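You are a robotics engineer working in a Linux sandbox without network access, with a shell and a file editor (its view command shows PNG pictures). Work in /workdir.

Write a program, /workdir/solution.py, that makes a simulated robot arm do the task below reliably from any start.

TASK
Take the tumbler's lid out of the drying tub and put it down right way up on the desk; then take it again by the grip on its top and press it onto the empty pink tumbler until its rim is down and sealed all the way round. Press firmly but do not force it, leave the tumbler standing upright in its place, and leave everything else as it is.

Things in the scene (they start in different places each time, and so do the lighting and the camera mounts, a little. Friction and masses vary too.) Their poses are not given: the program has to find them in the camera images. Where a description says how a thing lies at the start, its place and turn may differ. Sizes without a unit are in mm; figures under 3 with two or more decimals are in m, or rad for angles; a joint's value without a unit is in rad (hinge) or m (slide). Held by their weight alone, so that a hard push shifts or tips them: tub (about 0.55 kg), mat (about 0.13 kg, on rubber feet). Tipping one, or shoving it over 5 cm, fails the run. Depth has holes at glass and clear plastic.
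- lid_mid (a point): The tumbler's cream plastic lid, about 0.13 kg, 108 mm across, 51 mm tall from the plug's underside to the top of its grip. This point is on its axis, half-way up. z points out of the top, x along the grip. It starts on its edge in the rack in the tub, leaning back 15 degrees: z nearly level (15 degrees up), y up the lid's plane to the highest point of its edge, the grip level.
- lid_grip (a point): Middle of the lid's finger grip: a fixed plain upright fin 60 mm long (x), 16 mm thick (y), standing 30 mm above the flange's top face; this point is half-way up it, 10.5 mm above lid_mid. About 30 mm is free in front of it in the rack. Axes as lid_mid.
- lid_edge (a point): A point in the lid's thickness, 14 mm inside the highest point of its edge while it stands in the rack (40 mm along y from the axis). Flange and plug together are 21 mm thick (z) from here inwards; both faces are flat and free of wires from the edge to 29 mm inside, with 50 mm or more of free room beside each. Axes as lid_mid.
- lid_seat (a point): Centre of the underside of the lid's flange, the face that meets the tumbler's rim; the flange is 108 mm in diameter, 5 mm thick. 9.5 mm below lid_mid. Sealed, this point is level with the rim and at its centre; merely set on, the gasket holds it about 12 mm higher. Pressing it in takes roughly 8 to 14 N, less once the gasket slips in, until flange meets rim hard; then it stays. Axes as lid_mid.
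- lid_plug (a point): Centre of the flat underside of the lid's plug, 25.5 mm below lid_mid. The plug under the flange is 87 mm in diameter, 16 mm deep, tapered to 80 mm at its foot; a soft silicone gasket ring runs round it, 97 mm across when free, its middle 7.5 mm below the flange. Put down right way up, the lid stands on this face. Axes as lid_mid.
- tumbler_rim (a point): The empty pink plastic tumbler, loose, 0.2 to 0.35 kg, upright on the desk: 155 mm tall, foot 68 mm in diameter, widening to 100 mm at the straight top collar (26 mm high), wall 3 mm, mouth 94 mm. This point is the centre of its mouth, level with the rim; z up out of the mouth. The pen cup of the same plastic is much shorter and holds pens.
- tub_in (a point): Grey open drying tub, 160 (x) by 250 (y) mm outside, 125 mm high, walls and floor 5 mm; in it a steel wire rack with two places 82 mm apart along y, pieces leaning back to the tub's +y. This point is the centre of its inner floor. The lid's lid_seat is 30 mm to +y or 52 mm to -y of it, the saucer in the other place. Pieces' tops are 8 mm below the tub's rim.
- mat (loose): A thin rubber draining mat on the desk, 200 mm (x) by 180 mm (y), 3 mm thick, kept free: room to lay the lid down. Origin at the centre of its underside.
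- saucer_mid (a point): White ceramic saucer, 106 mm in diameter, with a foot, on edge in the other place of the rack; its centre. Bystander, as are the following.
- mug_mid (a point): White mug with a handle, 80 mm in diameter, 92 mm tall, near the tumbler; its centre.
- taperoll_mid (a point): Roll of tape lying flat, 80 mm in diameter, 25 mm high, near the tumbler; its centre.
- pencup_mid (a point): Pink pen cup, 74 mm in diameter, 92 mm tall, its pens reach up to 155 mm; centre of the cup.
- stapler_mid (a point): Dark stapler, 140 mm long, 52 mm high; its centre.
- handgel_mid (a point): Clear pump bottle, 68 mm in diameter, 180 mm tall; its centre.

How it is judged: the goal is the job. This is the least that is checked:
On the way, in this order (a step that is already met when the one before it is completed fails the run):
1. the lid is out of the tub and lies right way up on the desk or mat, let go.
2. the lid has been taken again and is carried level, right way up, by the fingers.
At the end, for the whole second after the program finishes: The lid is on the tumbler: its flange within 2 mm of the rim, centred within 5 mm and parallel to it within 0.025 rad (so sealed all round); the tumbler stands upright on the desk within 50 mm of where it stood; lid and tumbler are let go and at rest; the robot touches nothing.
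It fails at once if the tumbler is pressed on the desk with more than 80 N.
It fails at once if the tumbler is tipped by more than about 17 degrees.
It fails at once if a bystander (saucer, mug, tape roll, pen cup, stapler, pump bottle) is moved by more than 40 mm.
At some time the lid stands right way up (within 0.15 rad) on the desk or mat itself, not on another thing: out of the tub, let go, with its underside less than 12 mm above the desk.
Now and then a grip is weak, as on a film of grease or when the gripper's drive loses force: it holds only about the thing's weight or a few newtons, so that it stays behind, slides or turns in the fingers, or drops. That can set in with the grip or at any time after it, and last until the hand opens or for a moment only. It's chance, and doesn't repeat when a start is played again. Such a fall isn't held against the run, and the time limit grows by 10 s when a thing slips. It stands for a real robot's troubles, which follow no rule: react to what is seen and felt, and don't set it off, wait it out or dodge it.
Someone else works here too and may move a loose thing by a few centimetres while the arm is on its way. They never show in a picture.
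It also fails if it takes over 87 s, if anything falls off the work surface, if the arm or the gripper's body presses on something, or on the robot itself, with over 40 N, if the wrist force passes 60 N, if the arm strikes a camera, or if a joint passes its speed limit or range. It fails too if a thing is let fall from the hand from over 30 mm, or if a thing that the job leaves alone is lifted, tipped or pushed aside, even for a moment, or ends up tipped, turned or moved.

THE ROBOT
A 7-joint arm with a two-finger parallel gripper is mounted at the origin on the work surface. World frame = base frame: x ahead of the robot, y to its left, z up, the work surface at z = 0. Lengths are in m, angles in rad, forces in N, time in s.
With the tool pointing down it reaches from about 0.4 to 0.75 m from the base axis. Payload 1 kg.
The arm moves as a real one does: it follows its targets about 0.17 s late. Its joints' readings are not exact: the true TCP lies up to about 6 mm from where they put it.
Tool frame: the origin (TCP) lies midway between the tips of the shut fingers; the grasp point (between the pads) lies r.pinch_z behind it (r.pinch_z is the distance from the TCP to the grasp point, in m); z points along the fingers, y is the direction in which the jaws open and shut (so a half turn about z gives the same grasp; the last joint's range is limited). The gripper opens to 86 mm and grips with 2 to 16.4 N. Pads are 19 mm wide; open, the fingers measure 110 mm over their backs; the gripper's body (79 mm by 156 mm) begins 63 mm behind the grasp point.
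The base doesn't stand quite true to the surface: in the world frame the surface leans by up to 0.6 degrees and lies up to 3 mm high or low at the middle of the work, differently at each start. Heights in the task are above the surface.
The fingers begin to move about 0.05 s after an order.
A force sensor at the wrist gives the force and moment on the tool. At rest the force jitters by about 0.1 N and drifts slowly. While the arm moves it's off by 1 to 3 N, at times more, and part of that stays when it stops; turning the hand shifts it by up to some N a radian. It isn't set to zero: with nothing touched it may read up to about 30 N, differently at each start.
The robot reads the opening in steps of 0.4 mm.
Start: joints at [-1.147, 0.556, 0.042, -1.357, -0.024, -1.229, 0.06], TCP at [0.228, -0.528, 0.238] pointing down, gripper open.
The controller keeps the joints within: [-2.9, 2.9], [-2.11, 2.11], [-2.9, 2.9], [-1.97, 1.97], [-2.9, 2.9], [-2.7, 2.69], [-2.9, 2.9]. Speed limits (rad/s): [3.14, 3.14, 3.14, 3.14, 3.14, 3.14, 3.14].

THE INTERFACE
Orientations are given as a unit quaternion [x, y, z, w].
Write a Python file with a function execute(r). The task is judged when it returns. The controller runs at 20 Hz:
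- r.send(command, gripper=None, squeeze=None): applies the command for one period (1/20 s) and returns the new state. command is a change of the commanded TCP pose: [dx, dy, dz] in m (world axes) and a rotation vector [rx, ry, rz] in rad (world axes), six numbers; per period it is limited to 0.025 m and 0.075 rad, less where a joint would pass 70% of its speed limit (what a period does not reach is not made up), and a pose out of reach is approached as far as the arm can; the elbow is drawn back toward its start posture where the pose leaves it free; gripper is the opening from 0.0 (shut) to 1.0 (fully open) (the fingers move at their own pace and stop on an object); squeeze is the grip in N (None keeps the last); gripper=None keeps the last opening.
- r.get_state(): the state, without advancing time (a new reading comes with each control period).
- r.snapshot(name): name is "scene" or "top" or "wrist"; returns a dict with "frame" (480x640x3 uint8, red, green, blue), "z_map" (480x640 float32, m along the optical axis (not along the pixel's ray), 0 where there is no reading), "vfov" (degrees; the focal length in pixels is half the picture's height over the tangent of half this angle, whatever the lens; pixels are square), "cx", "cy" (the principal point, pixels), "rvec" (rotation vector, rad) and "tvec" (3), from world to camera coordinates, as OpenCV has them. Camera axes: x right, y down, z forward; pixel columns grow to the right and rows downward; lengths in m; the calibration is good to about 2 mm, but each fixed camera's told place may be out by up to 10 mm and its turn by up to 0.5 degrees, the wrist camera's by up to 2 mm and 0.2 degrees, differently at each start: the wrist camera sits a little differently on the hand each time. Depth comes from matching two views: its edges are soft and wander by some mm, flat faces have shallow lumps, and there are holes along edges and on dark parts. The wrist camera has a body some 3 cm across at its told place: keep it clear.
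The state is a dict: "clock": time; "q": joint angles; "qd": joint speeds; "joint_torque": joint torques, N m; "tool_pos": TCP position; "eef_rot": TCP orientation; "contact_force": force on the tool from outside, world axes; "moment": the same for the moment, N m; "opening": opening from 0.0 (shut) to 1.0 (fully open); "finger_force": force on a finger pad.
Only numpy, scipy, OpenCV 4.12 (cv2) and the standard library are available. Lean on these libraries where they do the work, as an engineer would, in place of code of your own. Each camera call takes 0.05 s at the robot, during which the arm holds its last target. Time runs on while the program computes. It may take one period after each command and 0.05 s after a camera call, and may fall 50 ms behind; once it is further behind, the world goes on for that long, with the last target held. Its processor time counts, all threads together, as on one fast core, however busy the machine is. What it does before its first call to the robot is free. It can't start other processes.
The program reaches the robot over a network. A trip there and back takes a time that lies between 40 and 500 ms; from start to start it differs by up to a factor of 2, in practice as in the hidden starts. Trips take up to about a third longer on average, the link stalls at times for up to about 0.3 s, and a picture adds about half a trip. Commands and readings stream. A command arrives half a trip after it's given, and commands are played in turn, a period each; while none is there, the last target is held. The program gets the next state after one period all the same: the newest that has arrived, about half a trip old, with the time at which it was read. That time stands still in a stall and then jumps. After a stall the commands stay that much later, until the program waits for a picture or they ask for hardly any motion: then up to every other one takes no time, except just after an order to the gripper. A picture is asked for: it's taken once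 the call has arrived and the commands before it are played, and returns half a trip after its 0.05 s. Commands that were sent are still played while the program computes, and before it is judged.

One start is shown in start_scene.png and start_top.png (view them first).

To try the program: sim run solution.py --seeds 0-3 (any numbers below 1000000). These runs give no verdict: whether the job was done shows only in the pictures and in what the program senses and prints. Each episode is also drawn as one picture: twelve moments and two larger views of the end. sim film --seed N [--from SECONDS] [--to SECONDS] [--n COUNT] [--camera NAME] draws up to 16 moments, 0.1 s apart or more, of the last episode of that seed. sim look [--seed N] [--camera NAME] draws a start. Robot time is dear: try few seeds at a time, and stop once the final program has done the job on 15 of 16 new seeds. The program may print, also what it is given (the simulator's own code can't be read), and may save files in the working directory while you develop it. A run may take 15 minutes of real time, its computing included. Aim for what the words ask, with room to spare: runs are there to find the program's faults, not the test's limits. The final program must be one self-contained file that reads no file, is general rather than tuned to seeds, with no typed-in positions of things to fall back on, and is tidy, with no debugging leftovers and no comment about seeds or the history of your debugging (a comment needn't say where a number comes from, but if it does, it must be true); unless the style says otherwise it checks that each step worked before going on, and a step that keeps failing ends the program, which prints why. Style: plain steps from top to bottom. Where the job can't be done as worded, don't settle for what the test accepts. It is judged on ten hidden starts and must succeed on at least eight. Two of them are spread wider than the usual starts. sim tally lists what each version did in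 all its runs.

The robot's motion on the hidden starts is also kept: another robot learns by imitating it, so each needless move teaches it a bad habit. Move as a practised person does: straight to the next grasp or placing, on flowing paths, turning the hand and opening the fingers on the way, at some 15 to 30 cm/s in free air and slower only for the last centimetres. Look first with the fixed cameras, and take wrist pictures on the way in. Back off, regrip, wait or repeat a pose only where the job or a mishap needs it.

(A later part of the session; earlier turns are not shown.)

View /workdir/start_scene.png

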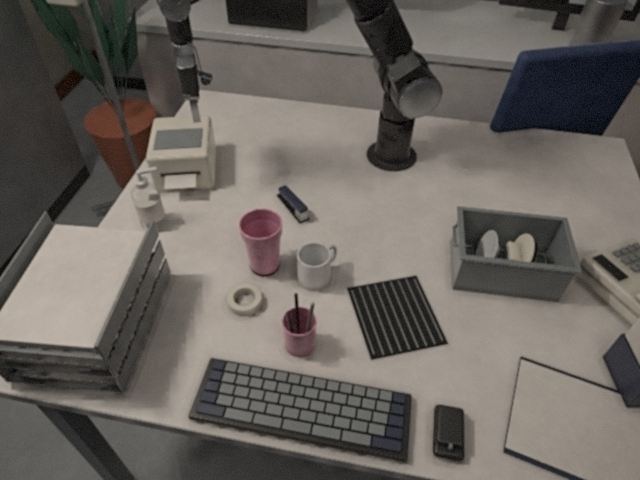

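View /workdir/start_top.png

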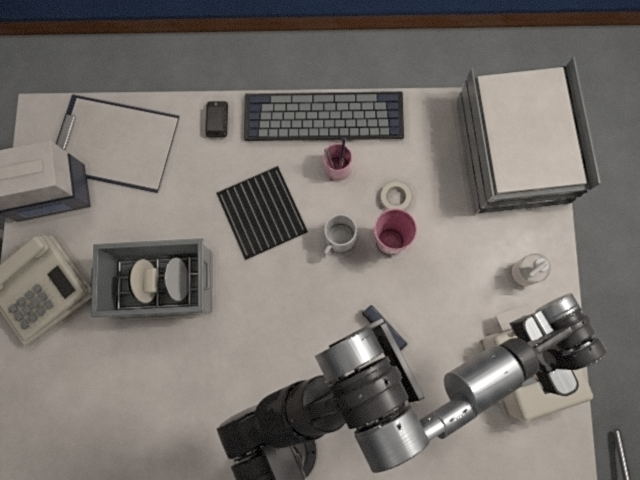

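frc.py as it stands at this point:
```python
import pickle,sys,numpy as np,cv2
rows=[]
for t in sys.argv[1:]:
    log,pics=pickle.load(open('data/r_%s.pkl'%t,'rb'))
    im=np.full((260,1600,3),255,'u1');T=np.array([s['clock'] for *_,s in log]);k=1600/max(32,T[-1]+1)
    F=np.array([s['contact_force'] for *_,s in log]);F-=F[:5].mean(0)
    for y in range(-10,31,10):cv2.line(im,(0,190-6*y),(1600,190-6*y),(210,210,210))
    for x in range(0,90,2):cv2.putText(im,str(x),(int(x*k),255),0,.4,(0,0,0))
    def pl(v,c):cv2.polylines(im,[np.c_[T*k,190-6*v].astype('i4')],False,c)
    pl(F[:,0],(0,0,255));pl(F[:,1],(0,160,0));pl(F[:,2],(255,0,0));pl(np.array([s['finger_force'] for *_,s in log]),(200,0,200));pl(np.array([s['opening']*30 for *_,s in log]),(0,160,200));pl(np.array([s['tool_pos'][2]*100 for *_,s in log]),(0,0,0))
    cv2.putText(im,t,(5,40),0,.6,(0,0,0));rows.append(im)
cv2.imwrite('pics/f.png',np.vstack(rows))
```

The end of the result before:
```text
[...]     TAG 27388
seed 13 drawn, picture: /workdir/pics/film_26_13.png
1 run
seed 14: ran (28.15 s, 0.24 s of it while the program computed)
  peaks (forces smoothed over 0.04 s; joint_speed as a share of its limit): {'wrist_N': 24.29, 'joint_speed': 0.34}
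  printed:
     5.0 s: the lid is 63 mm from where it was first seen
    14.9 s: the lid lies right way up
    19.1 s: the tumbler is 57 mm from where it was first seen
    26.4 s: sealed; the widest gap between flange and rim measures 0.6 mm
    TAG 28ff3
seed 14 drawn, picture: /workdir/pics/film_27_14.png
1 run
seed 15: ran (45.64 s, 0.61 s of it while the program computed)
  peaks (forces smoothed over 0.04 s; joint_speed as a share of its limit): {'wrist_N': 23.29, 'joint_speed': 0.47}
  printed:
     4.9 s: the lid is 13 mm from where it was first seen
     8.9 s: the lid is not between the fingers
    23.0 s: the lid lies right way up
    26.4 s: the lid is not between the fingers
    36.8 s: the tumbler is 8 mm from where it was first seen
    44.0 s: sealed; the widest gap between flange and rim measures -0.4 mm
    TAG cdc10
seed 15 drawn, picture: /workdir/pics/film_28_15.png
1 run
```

```bash
cd /workdir; python3 frc.py 27388 28ff3 cdc10; sim tally | tail -8
```

View /workdir/pics/f.png

View /workdir/pics/film_28_15.png

```text
version 9, dev.py: 6 runs, on seeds 4-9; peak wrist force 35 N, highest fall 0 mm, largest shift of a thing to be left alone 2 mm
version 10, deva.py: 1 runs, on seeds 10; peak wrist force 5 N, highest fall 76 mm, largest shift of a thing to be left alone 2 mm
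version 11, devb.py: 1 runs, on seeds 11; peak wrist force 22 N, highest fall 151 mm, largest shift of a thing to be left alone 19 mm
version 12, devc.py: 1 runs, on seeds 12; peak wrist force 27 N, highest fall 0 mm, largest shift of a thing to be left alone 1 mm
version 13, deva.py: 1 runs, on seeds 13; peak wrist force 25 N, highest fall 0 mm, largest shift of a thing to be left alone 1 mm
version 14, devb.py: 1 runs, on seeds 14; peak wrist force 24 N, highest fall 0 mm, largest shift of a thing to be left alone 1 mm
version 15, devc.py: 1 runs, on seeds 15; peak wrist force 23 N, highest fall 95 mm, largest shift of a thing to be left alone 4 mm
The program as it stands hasn't run.
```

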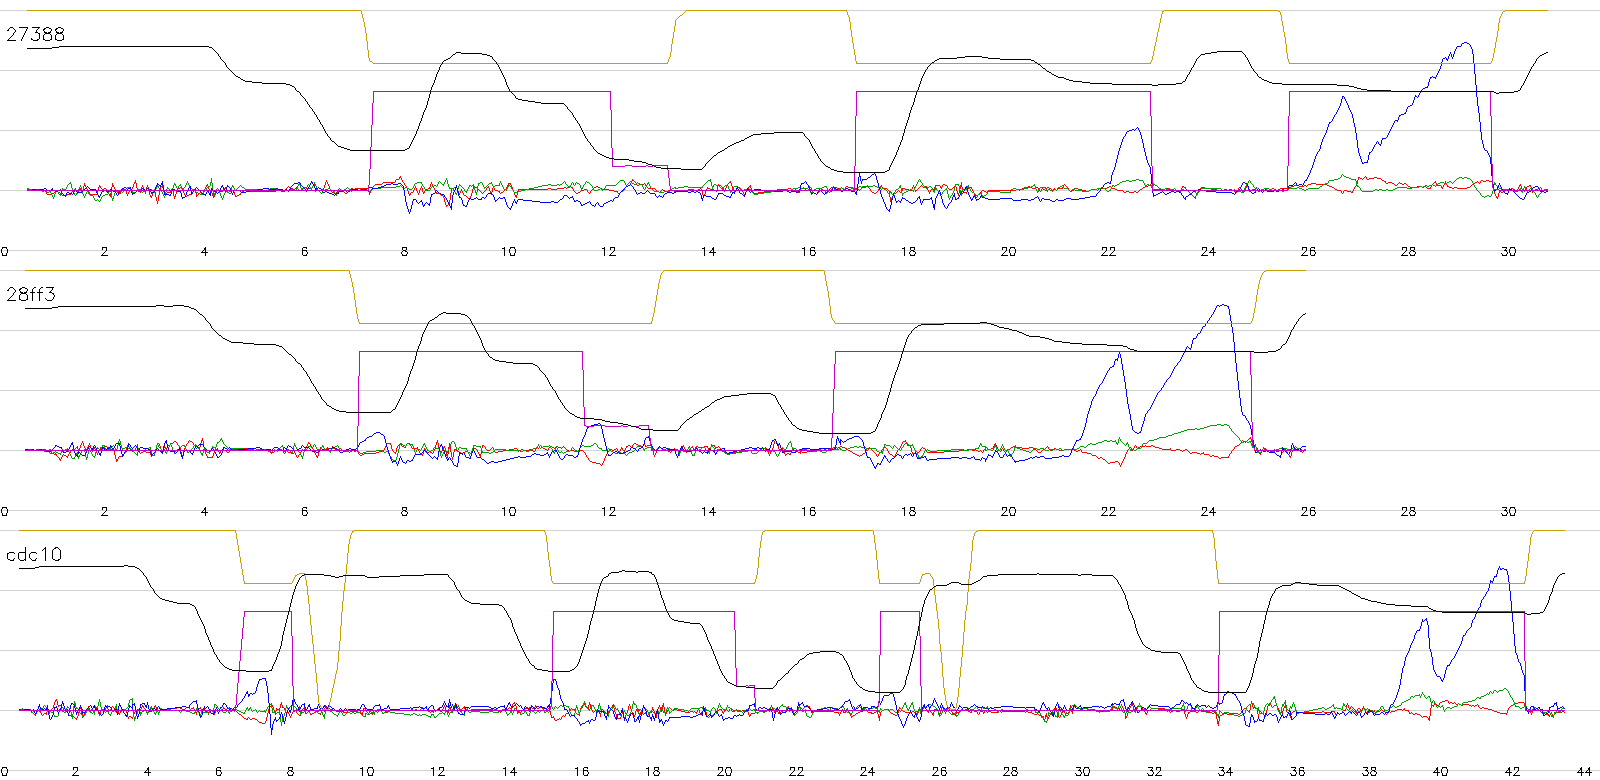

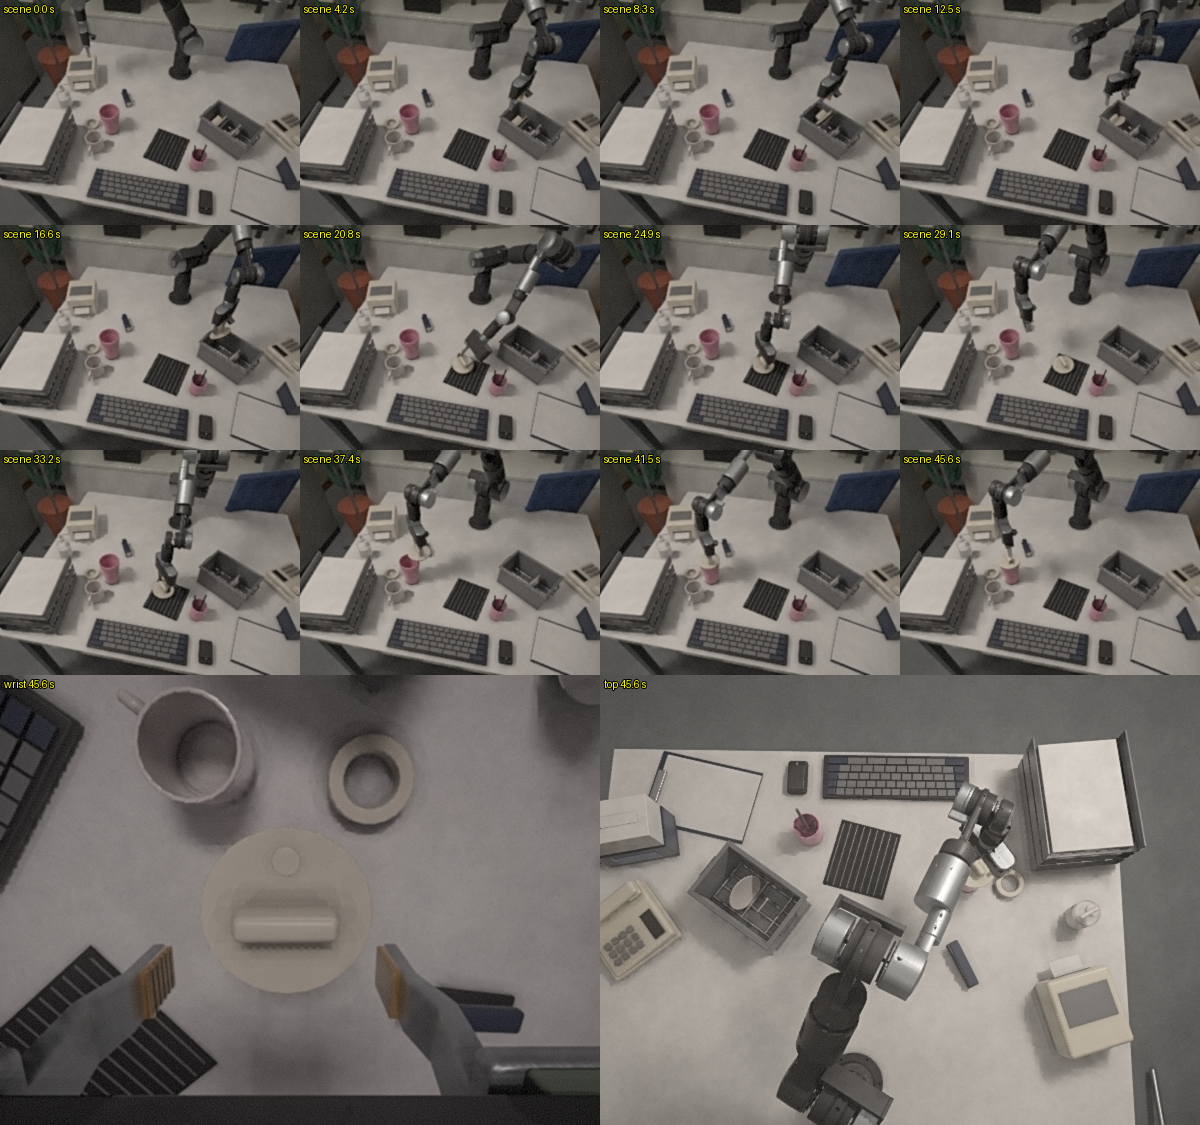

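```bash
cd /workdir; sim run solution.py --seeds 100-107
```

```text
seed 100: ran (27.57 s, 0.18 s of it while the program computed)
  peaks (forces smoothed over 0.04 s; joint_speed as a share of its limit): {'wrist_N': 21.25, 'joint_speed': 0.26}
  printed:
     5.2 s: the lid is 17 mm from where it was first seen
    14.8 s: the lid lies right way up
    18.8 s: the tumbler is 4 mm from where it was first seen
    26.2 s: sealed; the widest gap between flange and rim measures -0.9 mm
seed 101: ran (27.56 s, 0.33 s of it while the program computed)
  peaks (forces smoothed over 0.04 s; joint_speed as a share of its limit): {'wrist_N': 23.98, 'joint_speed': 0.31}
  printed:
     5.0 s: the lid is 1 mm from where it was first seen
    15.3 s: the lid lies right way up
    19.3 s: the tumbler is 4 mm from where it was first seen
    26.1 s: sealed; the widest gap between flange and rim measures 0.2 mm
seed 102: ran (27.78 s, 0.33 s of it while the program computed)
  peaks (forces smoothed over 0.04 s; joint_speed as a share of its limit): {'wrist_N': 23.79, 'joint_speed': 0.32}
  printed:
     5.0 s: the lid is 12 mm from where it was first seen
    15.0 s: the lid lies right way up
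    19.1 s: the tumbler is 5 mm from where it was first seen
    26.4 s: sealed; the widest gap between flange and rim measures -0.2 mm
seed 103: ran (27.44 s, 0.49 s of it while the program computed)
  peaks (forces smoothed over 0.04 s; joint_speed as a share of its limit): {'wrist_N': 24.45, 'joint_speed': 0.39}
  printed:
     4.8 s: the lid is 23 mm from where it was first seen
    14.6 s: the lid lies right way up
    19.2 s: the tumbler is 2 mm from where it was first seen
    26.1 s: sealed; the widest gap between flange and rim measures -0.3 mm
seed 104: ran (27.5 s, 0.36 s of it while the program computed)
  peaks (forces smoothed over 0.04 s; joint_speed as a share of its limit): {'wrist_N': 24.16, 'joint_speed': 0.31}
  printed:
     4.6 s: the lid is 14 mm from where it was first seen
    14.4 s: the lid lies right way up
    18.5 s: the tumbler is 3 mm from where it was first seen
    26.1 s: sealed; the widest gap between flange and rim measures -0.2 mm
seed 105: ran (27.44 s, 0.23 s of it while the program computed)
  peaks (forces smoothed over 0.04 s; joint_speed as a share of its limit): {'wrist_N': 25.75, 'joint_speed': 0.25}
  printed:
     4.6 s: the lid is 22 mm from where it was first seen
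    14.6 s: the lid lies right way up
    18.8 s: the tumbler is 7 mm from where it was first seen
    26.1 s: sealed; the widest gap between flange and rim measures 0.1 mm
seed 106: ran (28.42 s, 0.26 s of it while the program computed)
  peaks (forces smoothed over 0.04 s; joint_speed as a share of its limit): {'wrist_N': 25.47, 'joint_speed': 0.32}
  printed:
     5.2 s: the lid is 4 mm from where it was first seen
    15.2 s: the lid lies right way up
    19.8 s: the tumbler is 3 mm from where it was first seen
    26.9 s: sealed; the widest gap between flange and rim measures 0.3 mm
seed 107: ran (28.61 s, 0.26 s of it while the program computed)
  peaks (forces smoothed over 0.04 s; joint_speed as a share of its limit): {'wrist_N': 26.85, 'joint_speed': 0.34}
  printed:
     5.0 s: the lid is 8 mm from where it was first seen
    14.8 s: the lid lies right way up
    19.3 s: the tumbler is 2 mm from where it was first seen
    27.2 s: sealed; the widest gap between flange and rim measures 0.6 mm
seed 100 drawn, picture: /workdir/pics/film_36_100.png
seed 101 drawn, picture: /workdir/pics/film_36_101.png
seed 102 drawn, picture: /workdir/pics/film_36_102.png
seed 103 drawn, picture: /workdir/pics/film_36_103.png
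seed 104 drawn, picture: /workdir/pics/film_36_104.png
seed 105 drawn, picture: /workdir/pics/film_36_105.png
seed 106 drawn, picture: /workdir/pics/film_36_106.png
seed 107 drawn, picture: /workdir/pics/film_36_107.png
8 run
```

```bash
cd /workdir; sim run solution.py --seeds 108-115 | grep -v "drawn"; sim tally | tail -2; python3 -c "
import cv2,numpy as np,glob
a=[cv2.resize(cv2.imread(glob.glob('pics/film_*_%d.png'%s)[0])[675:],None,fx=.8,fy=.8) for s in range(100,116)]
for k in (0,1):cv2.imwrite('pics/e%d.png'%k,np.vstack([np.hstack(a[i:i+2]) for i in range(8*k,8*k+8,2)]))"
```

View /workdir/pics/e0.png

View /workdir/pics/e1.png

```text
seed 108: ran (28.02 s, 0.25 s of it while the program computed)
  peaks (forces smoothed over 0.04 s; joint_speed as a share of its limit): {'wrist_N': 25.62, 'joint_speed': 0.36}
  printed:
     5.2 s: the lid is 2 mm from where it was first seen
    15.2 s: the lid lies right way up
    19.4 s: the tumbler is 1 mm from where it was first seen
    26.6 s: sealed; the widest gap between flange and rim measures -1.2 mm
seed 109: ran (30.25 s, 0.34 s of it while the program computed)
  peaks (forces smoothed over 0.04 s; joint_speed as a share of its limit): {'wrist_N': 16.44, 'joint_speed': 0.39}
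  printed:
     6.0 s: the lid is 13 mm from where it was first seen
    16.7 s: the lid lies right way up
    20.9 s: the tumbler is 4 mm from where it was first seen
    28.8 s: sealed; the widest gap between flange and rim measures -0.6 mm
seed 110: ran (26.65 s, 0.57 s of it while the program computed)
  peaks (forces smoothed over 0.04 s; joint_speed as a share of its limit): {'wrist_N': 23.69, 'joint_speed': 0.32}
  printed:
     4.8 s: the lid is 23 mm from where it was first seen
    14.4 s: the lid lies right way up
    18.4 s: the tumbler is 4 mm from where it was first seen
    25.3 s: sealed; the widest gap between flange and rim measures 0.5 mm
seed 111: ran (27.61 s, 0.17 s of it while the program computed)
  peaks (forces smoothed over 0.04 s; joint_speed as a share of its limit): {'wrist_N': 23.77, 'joint_speed': 0.42}
  printed:
     5.2 s: the lid is 11 mm from where it was first seen
    15.0 s: the lid lies right way up
    19.4 s: the tumbler is 5 mm from where it was first seen
    26.2 s: sealed; the widest gap between flange and rim measures -0.9 mm
seed 112: ran (28.72 s, 0.39 s of it while the program computed)
  peaks (forces smoothed over 0.04 s; joint_speed as a share of its limit): {'wrist_N': 23.34, 'joint_speed': 0.24}
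  printed:
     5.4 s: the lid is 15 mm from where it was first seen
    15.4 s: the lid lies right way up
    20.1 s: the tumbler is 2 mm from where it was first seen
    27.3 s: sealed; the widest gap between flange and rim measures -0.4 mm
seed 113: ran (38.03 s, 0.32 s of it while the program computed)
  peaks (forces smoothed over 0.04 s; joint_speed as a share of its limit): {'wrist_N': 23.66, 'joint_speed': 0.37}
  printed:
     4.9 s: the lid is 13 mm from where it was first seen
    14.8 s: the lid lies right way up
    17.2 s: the lid is not between the fingers
    22.8 s: the lid is not between the fingers
    29.8 s: the tumbler is 3 mm from where it was first seen
    36.7 s: sealed; the widest gap between flange and rim measures 0.1 mm
seed 114: ran (28.2 s, 0.43 s of it while the program computed)
  peaks (forces smoothed over 0.04 s; joint_speed as a share of its limit): {'wrist_N': 25.31, 'joint_speed': 0.42}
  printed:
     5.1 s: the lid is 16 mm from where it was first seen
    15.2 s: the lid lies right way up
    19.5 s: the tumbler is 2 mm from where it was first seen
    26.8 s: sealed; the widest gap between flange and rim measures -0.7 mm
seed 115: ran (27.77 s, 0.26 s of it while the program computed)
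  peaks (forces smoothed over 0.04 s; joint_speed as a share of its limit): {'wrist_N': 32.02, 'joint_speed': 0.36}
  printed:
     5.4 s: the lid is 6 mm from where it was first seen
    15.3 s: the lid lies right way up
    19.4 s: the tumbler is 3 mm from where it was first seen
    26.4 s: sealed; the widest gap between flange and rim measures -0.4 mm
8 run
version 15, devc.py: 1 runs, on seeds 15; peak wrist force 23 N, highest fall 95 mm, largest shift of a thing to be left alone 4 mm
version 16, solution.py as it stands: 16 runs, on seeds 100-115; peak wrist force 32 N, highest fall 0 mm, largest shift of a thing to be left alone 3 mm
```

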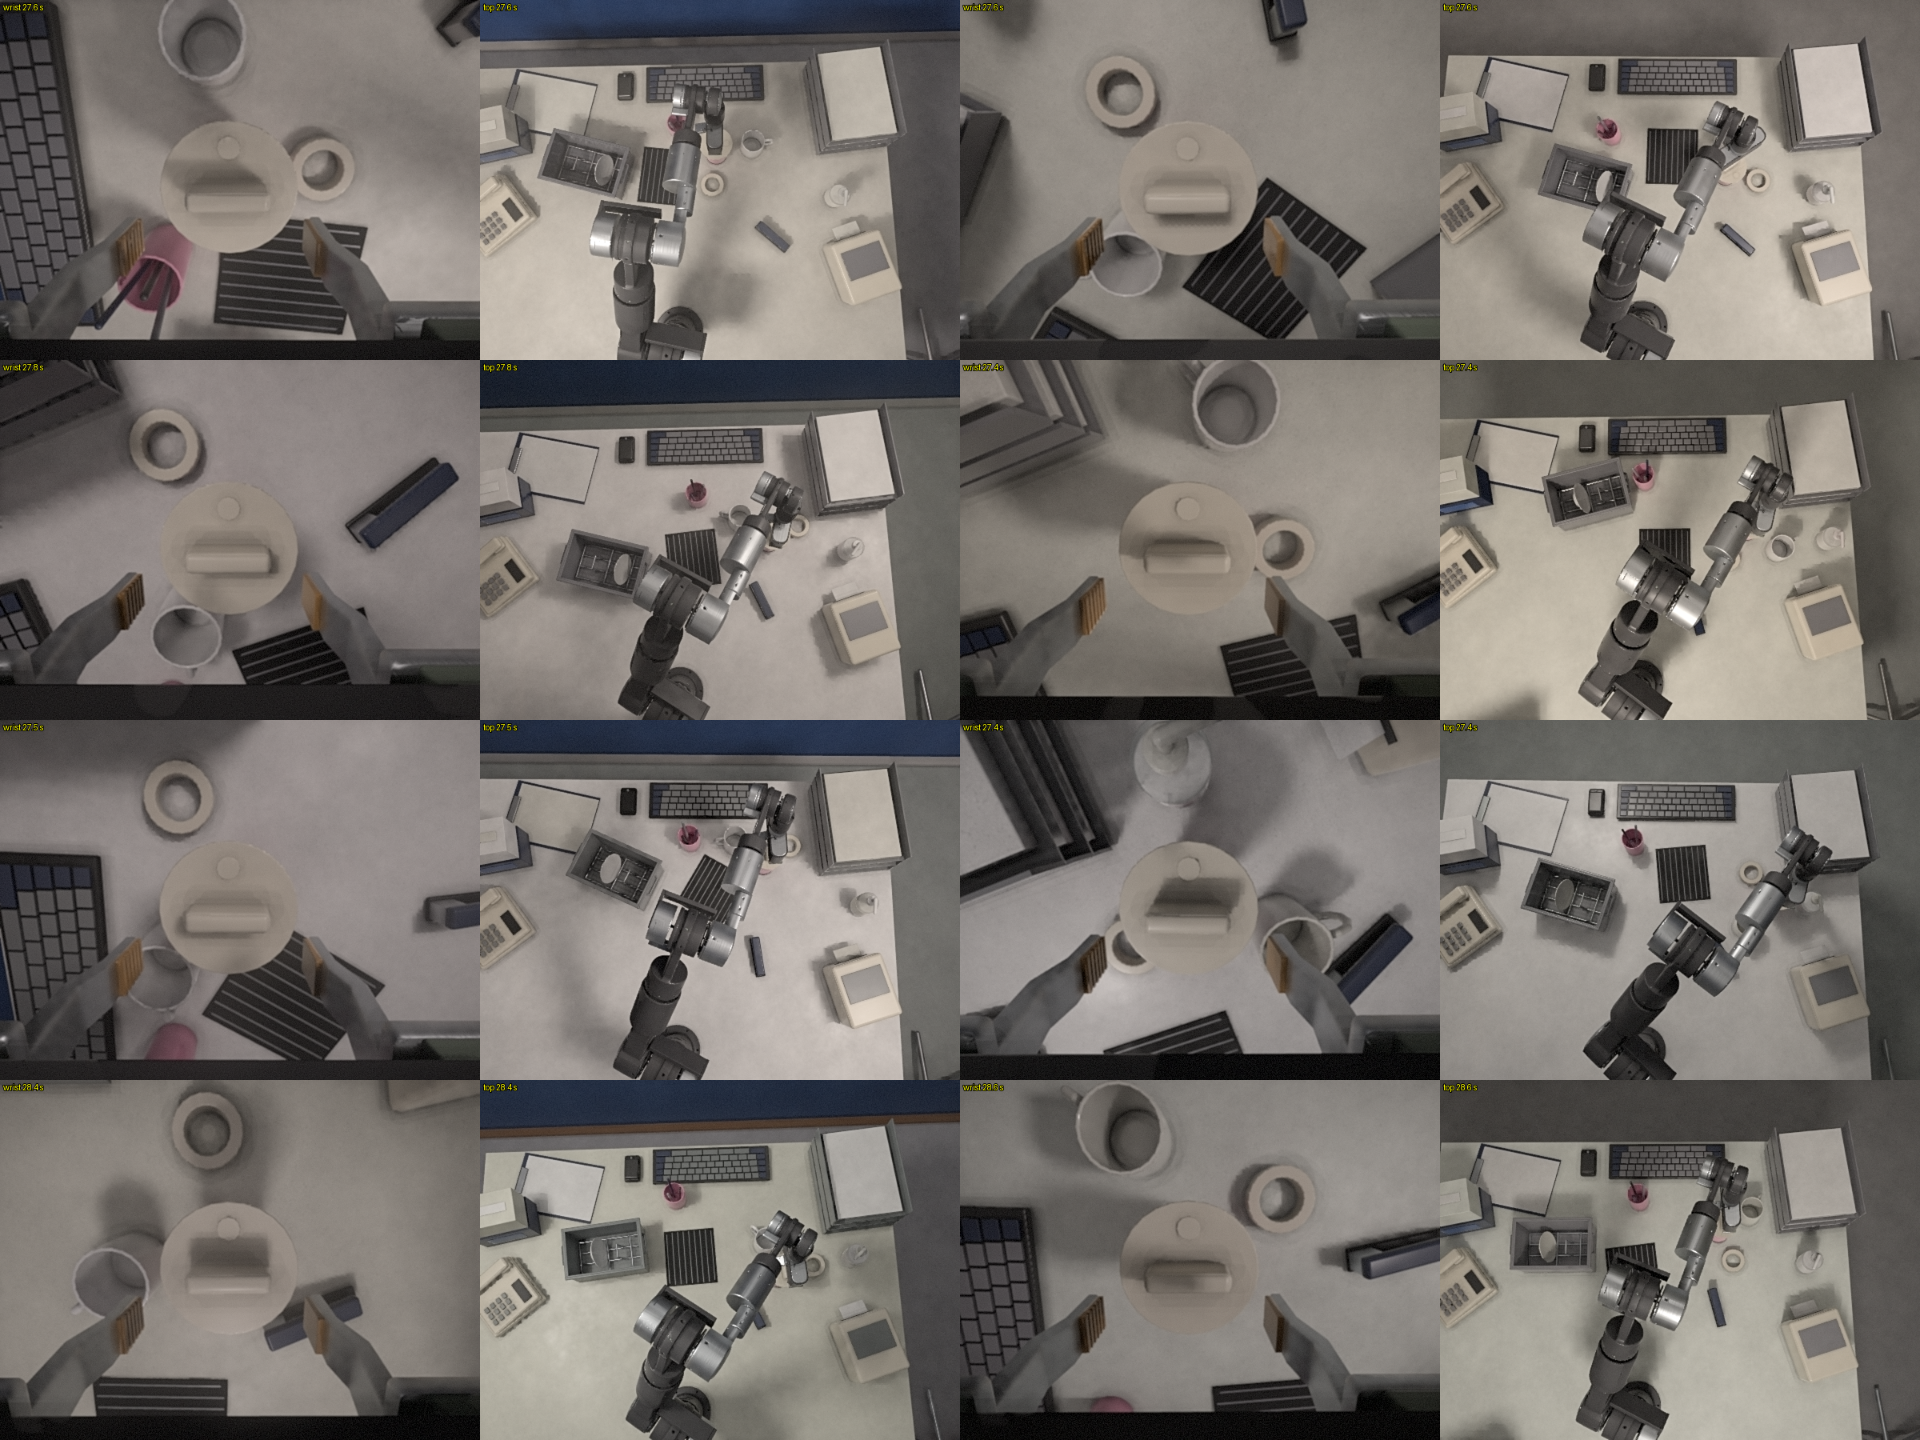

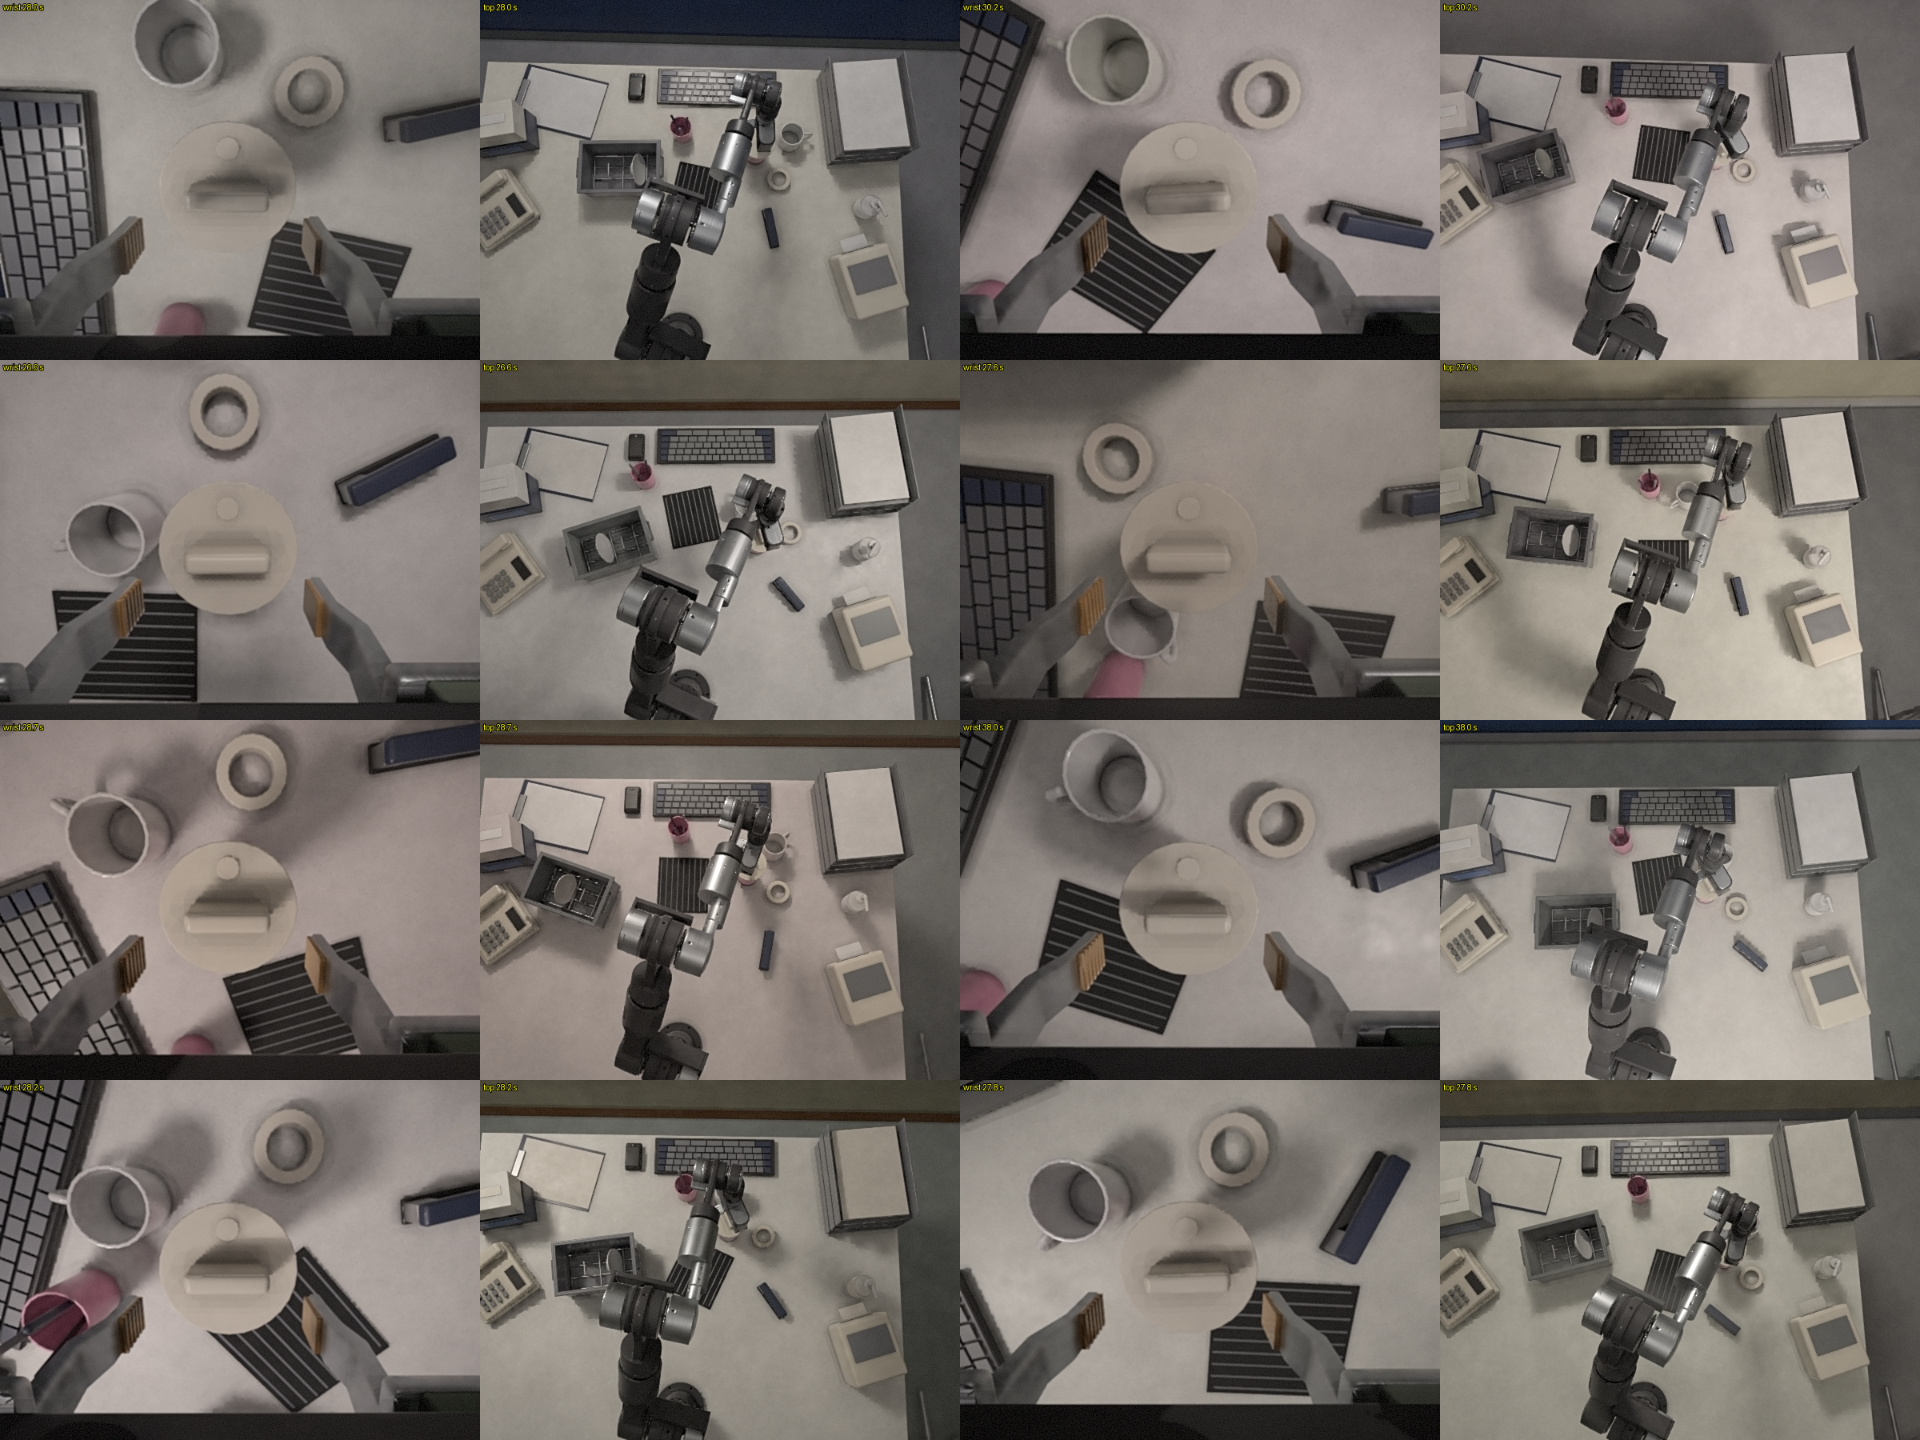

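```bash
cd /workdir; sim film --seed 113 --from 15.6 --to 23.1 --n 16 --camera wrist; sim film --seed 109 --from 22.5 --to 29 --n 12 --camera wrist; ls -t pics | head -3
```

```text
picture: /workdir/pics/part_1_113.png
picture: /workdir/pics/part_2_109.png
part_2_109.png
part_1_113.png
e1.png
```

View /workdir/pics/part_1_113.png

View /workdir/pics/part_2_109.png

```bash
cd /workdir; sed -n '/^class Arm/,/^def sight_lid/p' solution.py; grep -n -i "seed\|debug\|open(" solution.py
```

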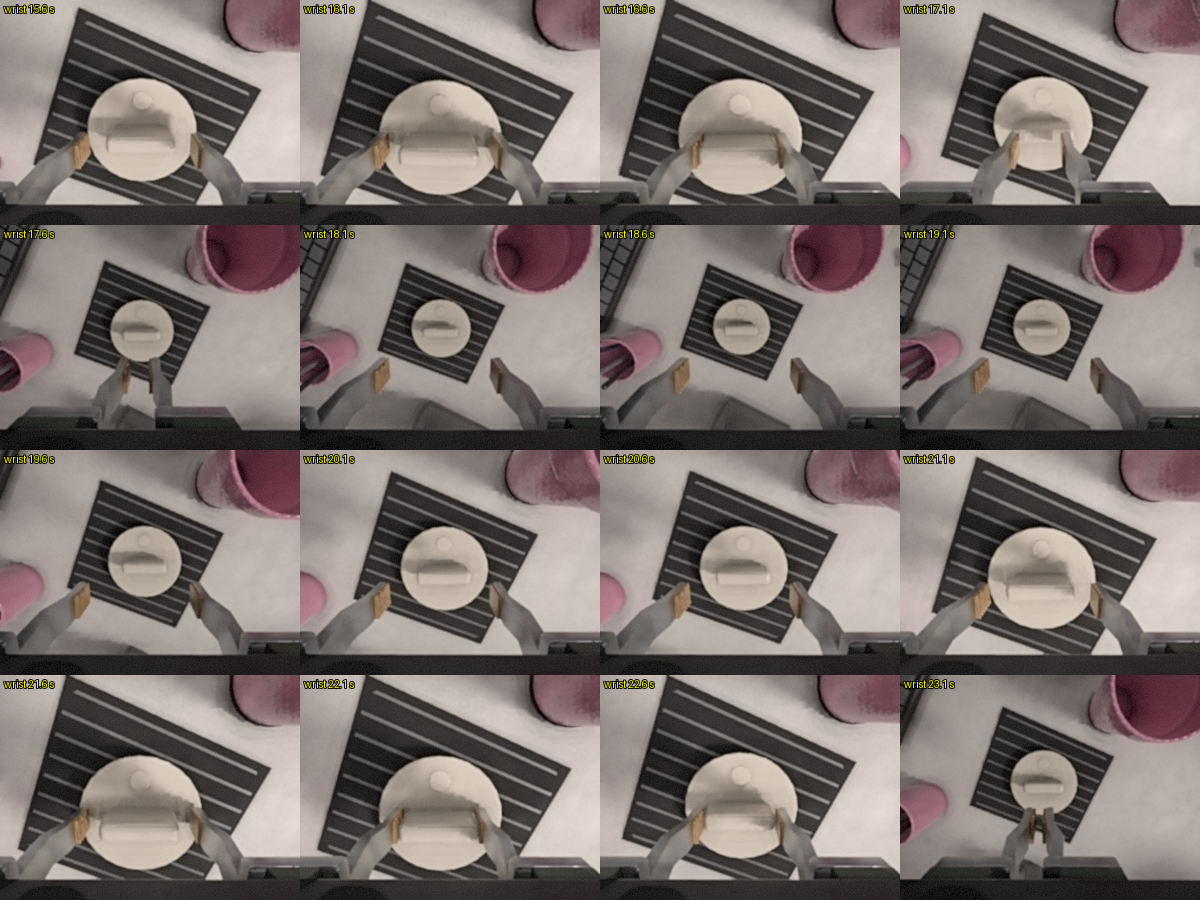

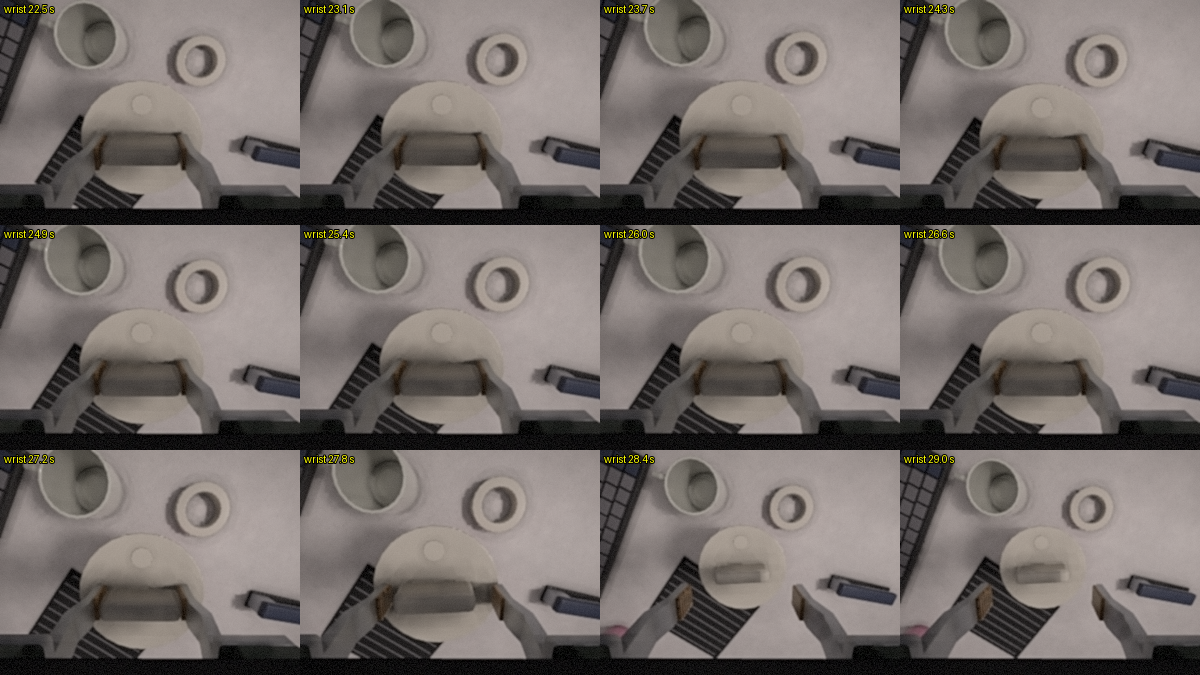

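```text
class Arm:
    """Streams smooth tool paths and keeps track of the commanded pose."""

    def __init__(self, r):
        self.r = r
        self.state = r.get_state()
        self.target = self.pose()
        self.unloaded = np.array(self.state["contact_force"])

    def pose(self):
        return Pose(np.array(self.state["tool_pos"]), Rot.from_quat(self.state["eef_rot"]))

    def push(self):
        """The force on the tool, beyond what it read when it last rested in free air."""
        return np.array(self.state["contact_force"]) - self.unloaded

    def gap(self):
        return self.state["opening"] * JAW

    def empty(self):
        return self.gap() < 0.010

    def check_hold(self):
        if self.empty():
            raise LostGrip("the lid is not between the fingers")

    def pinch(self, point, R):
        """The tool pose that has this point between the pads."""
        return Pose(point + R.apply([0, 0, self.r.pinch_z]), R)

    def step(self, to=None, gripper=None, squeeze=None):
        to = to or self.target
        command = np.r_[to.p - self.target.p, (to.R * self.target.R.inv()).as_rotvec()]
        self.state = self.r.send(command, gripper, squeeze)
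        self.target = to

    def pause(self, periods):
        for _ in range(periods):
            self.step()

    def wait(self, done, seconds):
        for _ in range(round(seconds / DT)):
            if done():
                break
            self.step()

    def move(self, *legs, blend=0.45, stop=lambda: False):
        """Run through (pose, speed) legs with rounded corners. False if stop() cut it short."""
        times, rows = [0.0], [np.r_[self.target.p, self.target.R.as_quat()]]
        last = self.target
        for pose, speed in legs:
            turn = (pose.R * last.R.inv()).magnitude()
            times.append(times[-1] + max(np.linalg.norm(pose.p - last.p) / speed, turn / TURN_RATE))
            q = pose.R.as_quat()
            rows.append(np.r_[pose.p, q * np.sign(q @ rows[-1][3:])])
            last = pose
        window = np.hanning(round(blend / DT) + 2)[1:-1]
        t = np.arange(2 - len(window), np.ceil(times[-1] / DT) + len(window)) * DT
        path = [np.convolve(np.interp(t, times, column), window / window.sum(), "valid")
                for column in np.transpose(rows)]
        for row in np.transpose(path):
            self.step(Pose(row[:3], Rot.from_quat(row[3:])))
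            if stop():
                return False
        return True

    def carry(self, *legs, blend=0.45):
        self.move(*legs, blend=blend, stop=self.empty)
        self.check_hold()

    def travel(self, to):
        """Go to a pose: directly if it is close, else round the base above everything."""
        start, legs = self.target, []
        distance = np.linalg.norm((to.p - start.p)[:2])
        if distance > 0.08:
            z = max(start.p[2], to.p[2], CARRY_H)
            turn = (to.R * start.R.inv()).as_rotvec()
            for s in np.linspace(0, 1 - min(0.12 / distance, 0.3), 6):
                angle = (1 - s) * azimuth(start.p) + s * azimuth(to.p)
                radius = (1 - s) * np.hypot(*start.p[:2]) + s * np.hypot(*to.p[:2])
                R = Rot.from_rotvec(s * turn) * start.R
                legs.append((Pose(at_z(radius * heading(angle), z), R), FAST))
        if np.linalg.norm(to.p - start.p) > 0.002 or (to.R * start.R.inv()).magnitude() > 0.01:
            self.move(*legs, (to, FAST), blend=0.6)

    def look(self):
        """A wrist picture with the gripper masked out, taken once the hand has caught up."""
        self.pause(6)
        shot = self.r.snapshot("wrist")
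        self.state = self.r.get_state()
        self.unloaded = np.array(self.state["contact_force"])
        view = View(shot, 2)
        view.tool = self.pose()
        x, y, z = ((view.xyz - view.tool.p) @ view.tool.R.as_matrix()).transpose(2, 0, 1)
        fingers = (abs(x) < 0.014) & (abs(abs(y) - self.gap() / 2 - 0.008) < 0.012) & (z < 0.003)
        view.ok &= ~fingers & (z > -0.045)

        # The controller drops what it cannot reach: then start afresh from the reading.
        miss = relative(self.target, view.tool)
        if np.linalg.norm(miss.p) > 0.004 or miss.R.magnitude() > 0.015:
            self.wait(lambda: abs(self.state["qd"]).max() < 0.02, 1.2)
            self.target = self.pose()
        return view

    def take(self, grasp):
        """Go down to the grasp and close the fingers on the lid."""
        back = -axis(grasp, 2)
        rise = (self.target.p - grasp.p) @ back
        if not self.move((shifted(grasp, 0.65 * rise * back), NEAR),
                         (shifted(grasp, 0.012 * back), NEAR), (grasp, SLOW),
                         blend=0.35, stop=lambda: np.linalg.norm(self.push()) > 15):
            raise LostGrip("the hand met something on its way to the lid")
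        self.pause(2)
        self.step(gripper=0.0, squeeze=FIRM)
        self.wait(lambda: self.gap() < JAW - 0.006, 1.5)
        self.target = self.pose()  # at rest and touching nothing, the hand is on its target
        self.wait(lambda: self.state["finger_force"] > 1 or self.empty(), 1.5)
        self.pause(1)
        self.check_hold()

    def release(self):
        self.step(gripper=1.0)
        self.pause(4)


# ---------------------------------------------------------------- planning

# Points on the gripper's body, the camera, the open fingers and the wrist, in the tool frame.
HAND_SAMPLES = np.array(
    [[x, y, z] for x in (-0.04, 0.04) for y in np.linspace(-0.078, 0.078, 5)
     for z in (-0.075, -0.125, -0.175)]
    + [[0.08, 0.008, -0.13], [0, -0.055, -0.03], [0, 0.055, -0.03]]
    + [[r * np.cos(a), r * np.sin(a), z] for r, z in ((0.04, -0.21), (0.06, -0.26), (0.07, -0.31))
       for a in np.arange(6) * np.pi / 3])


class Desk:
    """What the top camera shows of the desk before the arm moves."""

    def __init__(self, top):
        self.heights = height_map(top)
        self.tub = find_tub(top, self.heights)
        self.lid = find_lid_in_rack(top, self.tub)
        self.mat = find_mat(top)
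        self.rim = find_tumbler(top)
        # Thin rims and pens read too low from so far away.
        raise_map(self.heights, top.at_height(top.pink, TUMBLER_H), TUMBLER_H)
        self.measure_room()

    def measure_room(self):
        levels = 0.012 + np.arange(32) * 2 * CELL
        solid = ndimage.maximum_filter(self.heights, 2)[::2, ::2, None] > levels
        self.free = ndimage.distance_transform_edt(~solid, sampling=2 * CELL)

    def align(self, lid):
        """Take out the top camera's offset, now that the wrist camera has seen the lid."""
        offset = at_z(lid.p - self.lid.p, 0)
        if np.linalg.norm(offset) < 0.025:  # more than this means that the tub was moved
            self.heights = ndimage.shift(self.heights, offset[:2] / CELL, order=0)
            self.mat, self.rim = shifted(self.mat, offset), self.rim + offset
        self.tub = shifted(self.tub, offset)

    def add_tub(self, view):
        """Add the tub's rim where a wrist picture shows it now."""
        rim = view.ok & (abs(view.h - TUB_H) < 0.006)
        raise_map(self.heights, view.xyz[rim], TUB_H)
        self.measure_room()

    def room(self, points):
        """The least distance of each set of points from the things on the desk."""
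        index = (points - np.r_[MAP_ORIGIN, 0.012]) / (2 * CELL)
        at = np.moveaxis(index, -1, 0)
        return ndimage.map_coordinates(self.free, at, order=1, mode="nearest").min(-1)


def strain(angle, p):
    """How far the hand's azimuth asks the last joint to turn past what is comfortable."""
    return np.maximum(abs(wrap(angle - azimuth(p.T))) - 2.5, 0)


def plan_laying(arm, desk, lid_lean):
    """The spot on the mat and the hand's azimuth and tilt that leave the hand room and reach."""
    came_from = azimuth(axis(arm.target, 0))
    offsets = np.mgrid[-2:3, -2:3, 0:1].reshape(3, -1).T * 0.018
    spots = place(desk.mat, offsets)
    fins = spots + (PLUG_T + FIN_MID[2]) * UP
    plans = []
    for tilt in np.minimum(np.radians([45, 38]), lid_lean):
        for angle in came_from + np.radians(np.arange(-150, 151, 10)):
            laying, taking = (arm.pinch(np.zeros(3), hand(angle, t)) for t in (tilt, 0))
            body = np.r_[place(laying, HAND_SAMPLES), place(taking, HAND_SAMPLES)]
            room = desk.room(fins[:, None] + body)
            reach = np.linalg.norm(fins + place(laying, [0, 0, -WRIST_BACK]) - SHOULDER, axis=1)
            score = (np.minimum(room, 0.045) + 2 * np.minimum(room, 0.03)
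                     - 0.15 * np.linalg.norm(offsets, axis=1)
                     - 0.012 * abs(angle - came_from) + 0.04 * tilt - 0.1 * strain(angle, spots)
                     - 5 * abs(reach - np.clip(reach, *WRIST_REACH)))
            i = score.argmax()
            plans.append((score[i], room[i], spots[i], angle, tilt))
    _, room, spot, angle, tilt = max(plans, key=lambda plan: plan[0])
    if room < 0.012:
        raise Failed("there is no room for the hand round the mat")
    return spot, angle, tilt


def grip_azimuth(arm, desk, lid):
    """Where the hand's camera side faces for a grasp from above on the lid's fin."""
    if lean(lid) > ON_EDGE:
        return azimuth(axis(lid, 2))
    now = azimuth(axis(arm.target, 0))

    def score(angle):
        body = place(arm.pinch(place(lid, FIN_MID), hand(angle)), HAND_SAMPLES)
        return (2 * min(desk.room(body), 0.02) - 0.01 * abs(wrap(angle - now))
                - 0.03 * strain(angle, lid.p))

    return max(azimuth(axis(lid, 0)) + np.arange(4) * np.pi / 2, key=score)


def viewpoint(arm, desk, lid):
    """The pose above the lid from which the hand looks at it and then goes down to it."""
    fin = place(lid, FIN_MID)
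    height = 0.105 if lean(lid) > ON_EDGE else 0.055
    return Pose(fin + height * UP, hand(grip_azimuth(arm, desk, lid)))


def within_grasp(arm, desk, lid):
    """True if the hand is near enough to its viewpoint to go straight down to the lid."""
    offset = relative(viewpoint(arm, desk, lid), arm.target)
    return np.linalg.norm(offset.p) < 0.07 and offset.R.magnitude() < 0.6


# ---------------------------------------------------------------- the steps

def sight_lid(arm, desk, guess):
```

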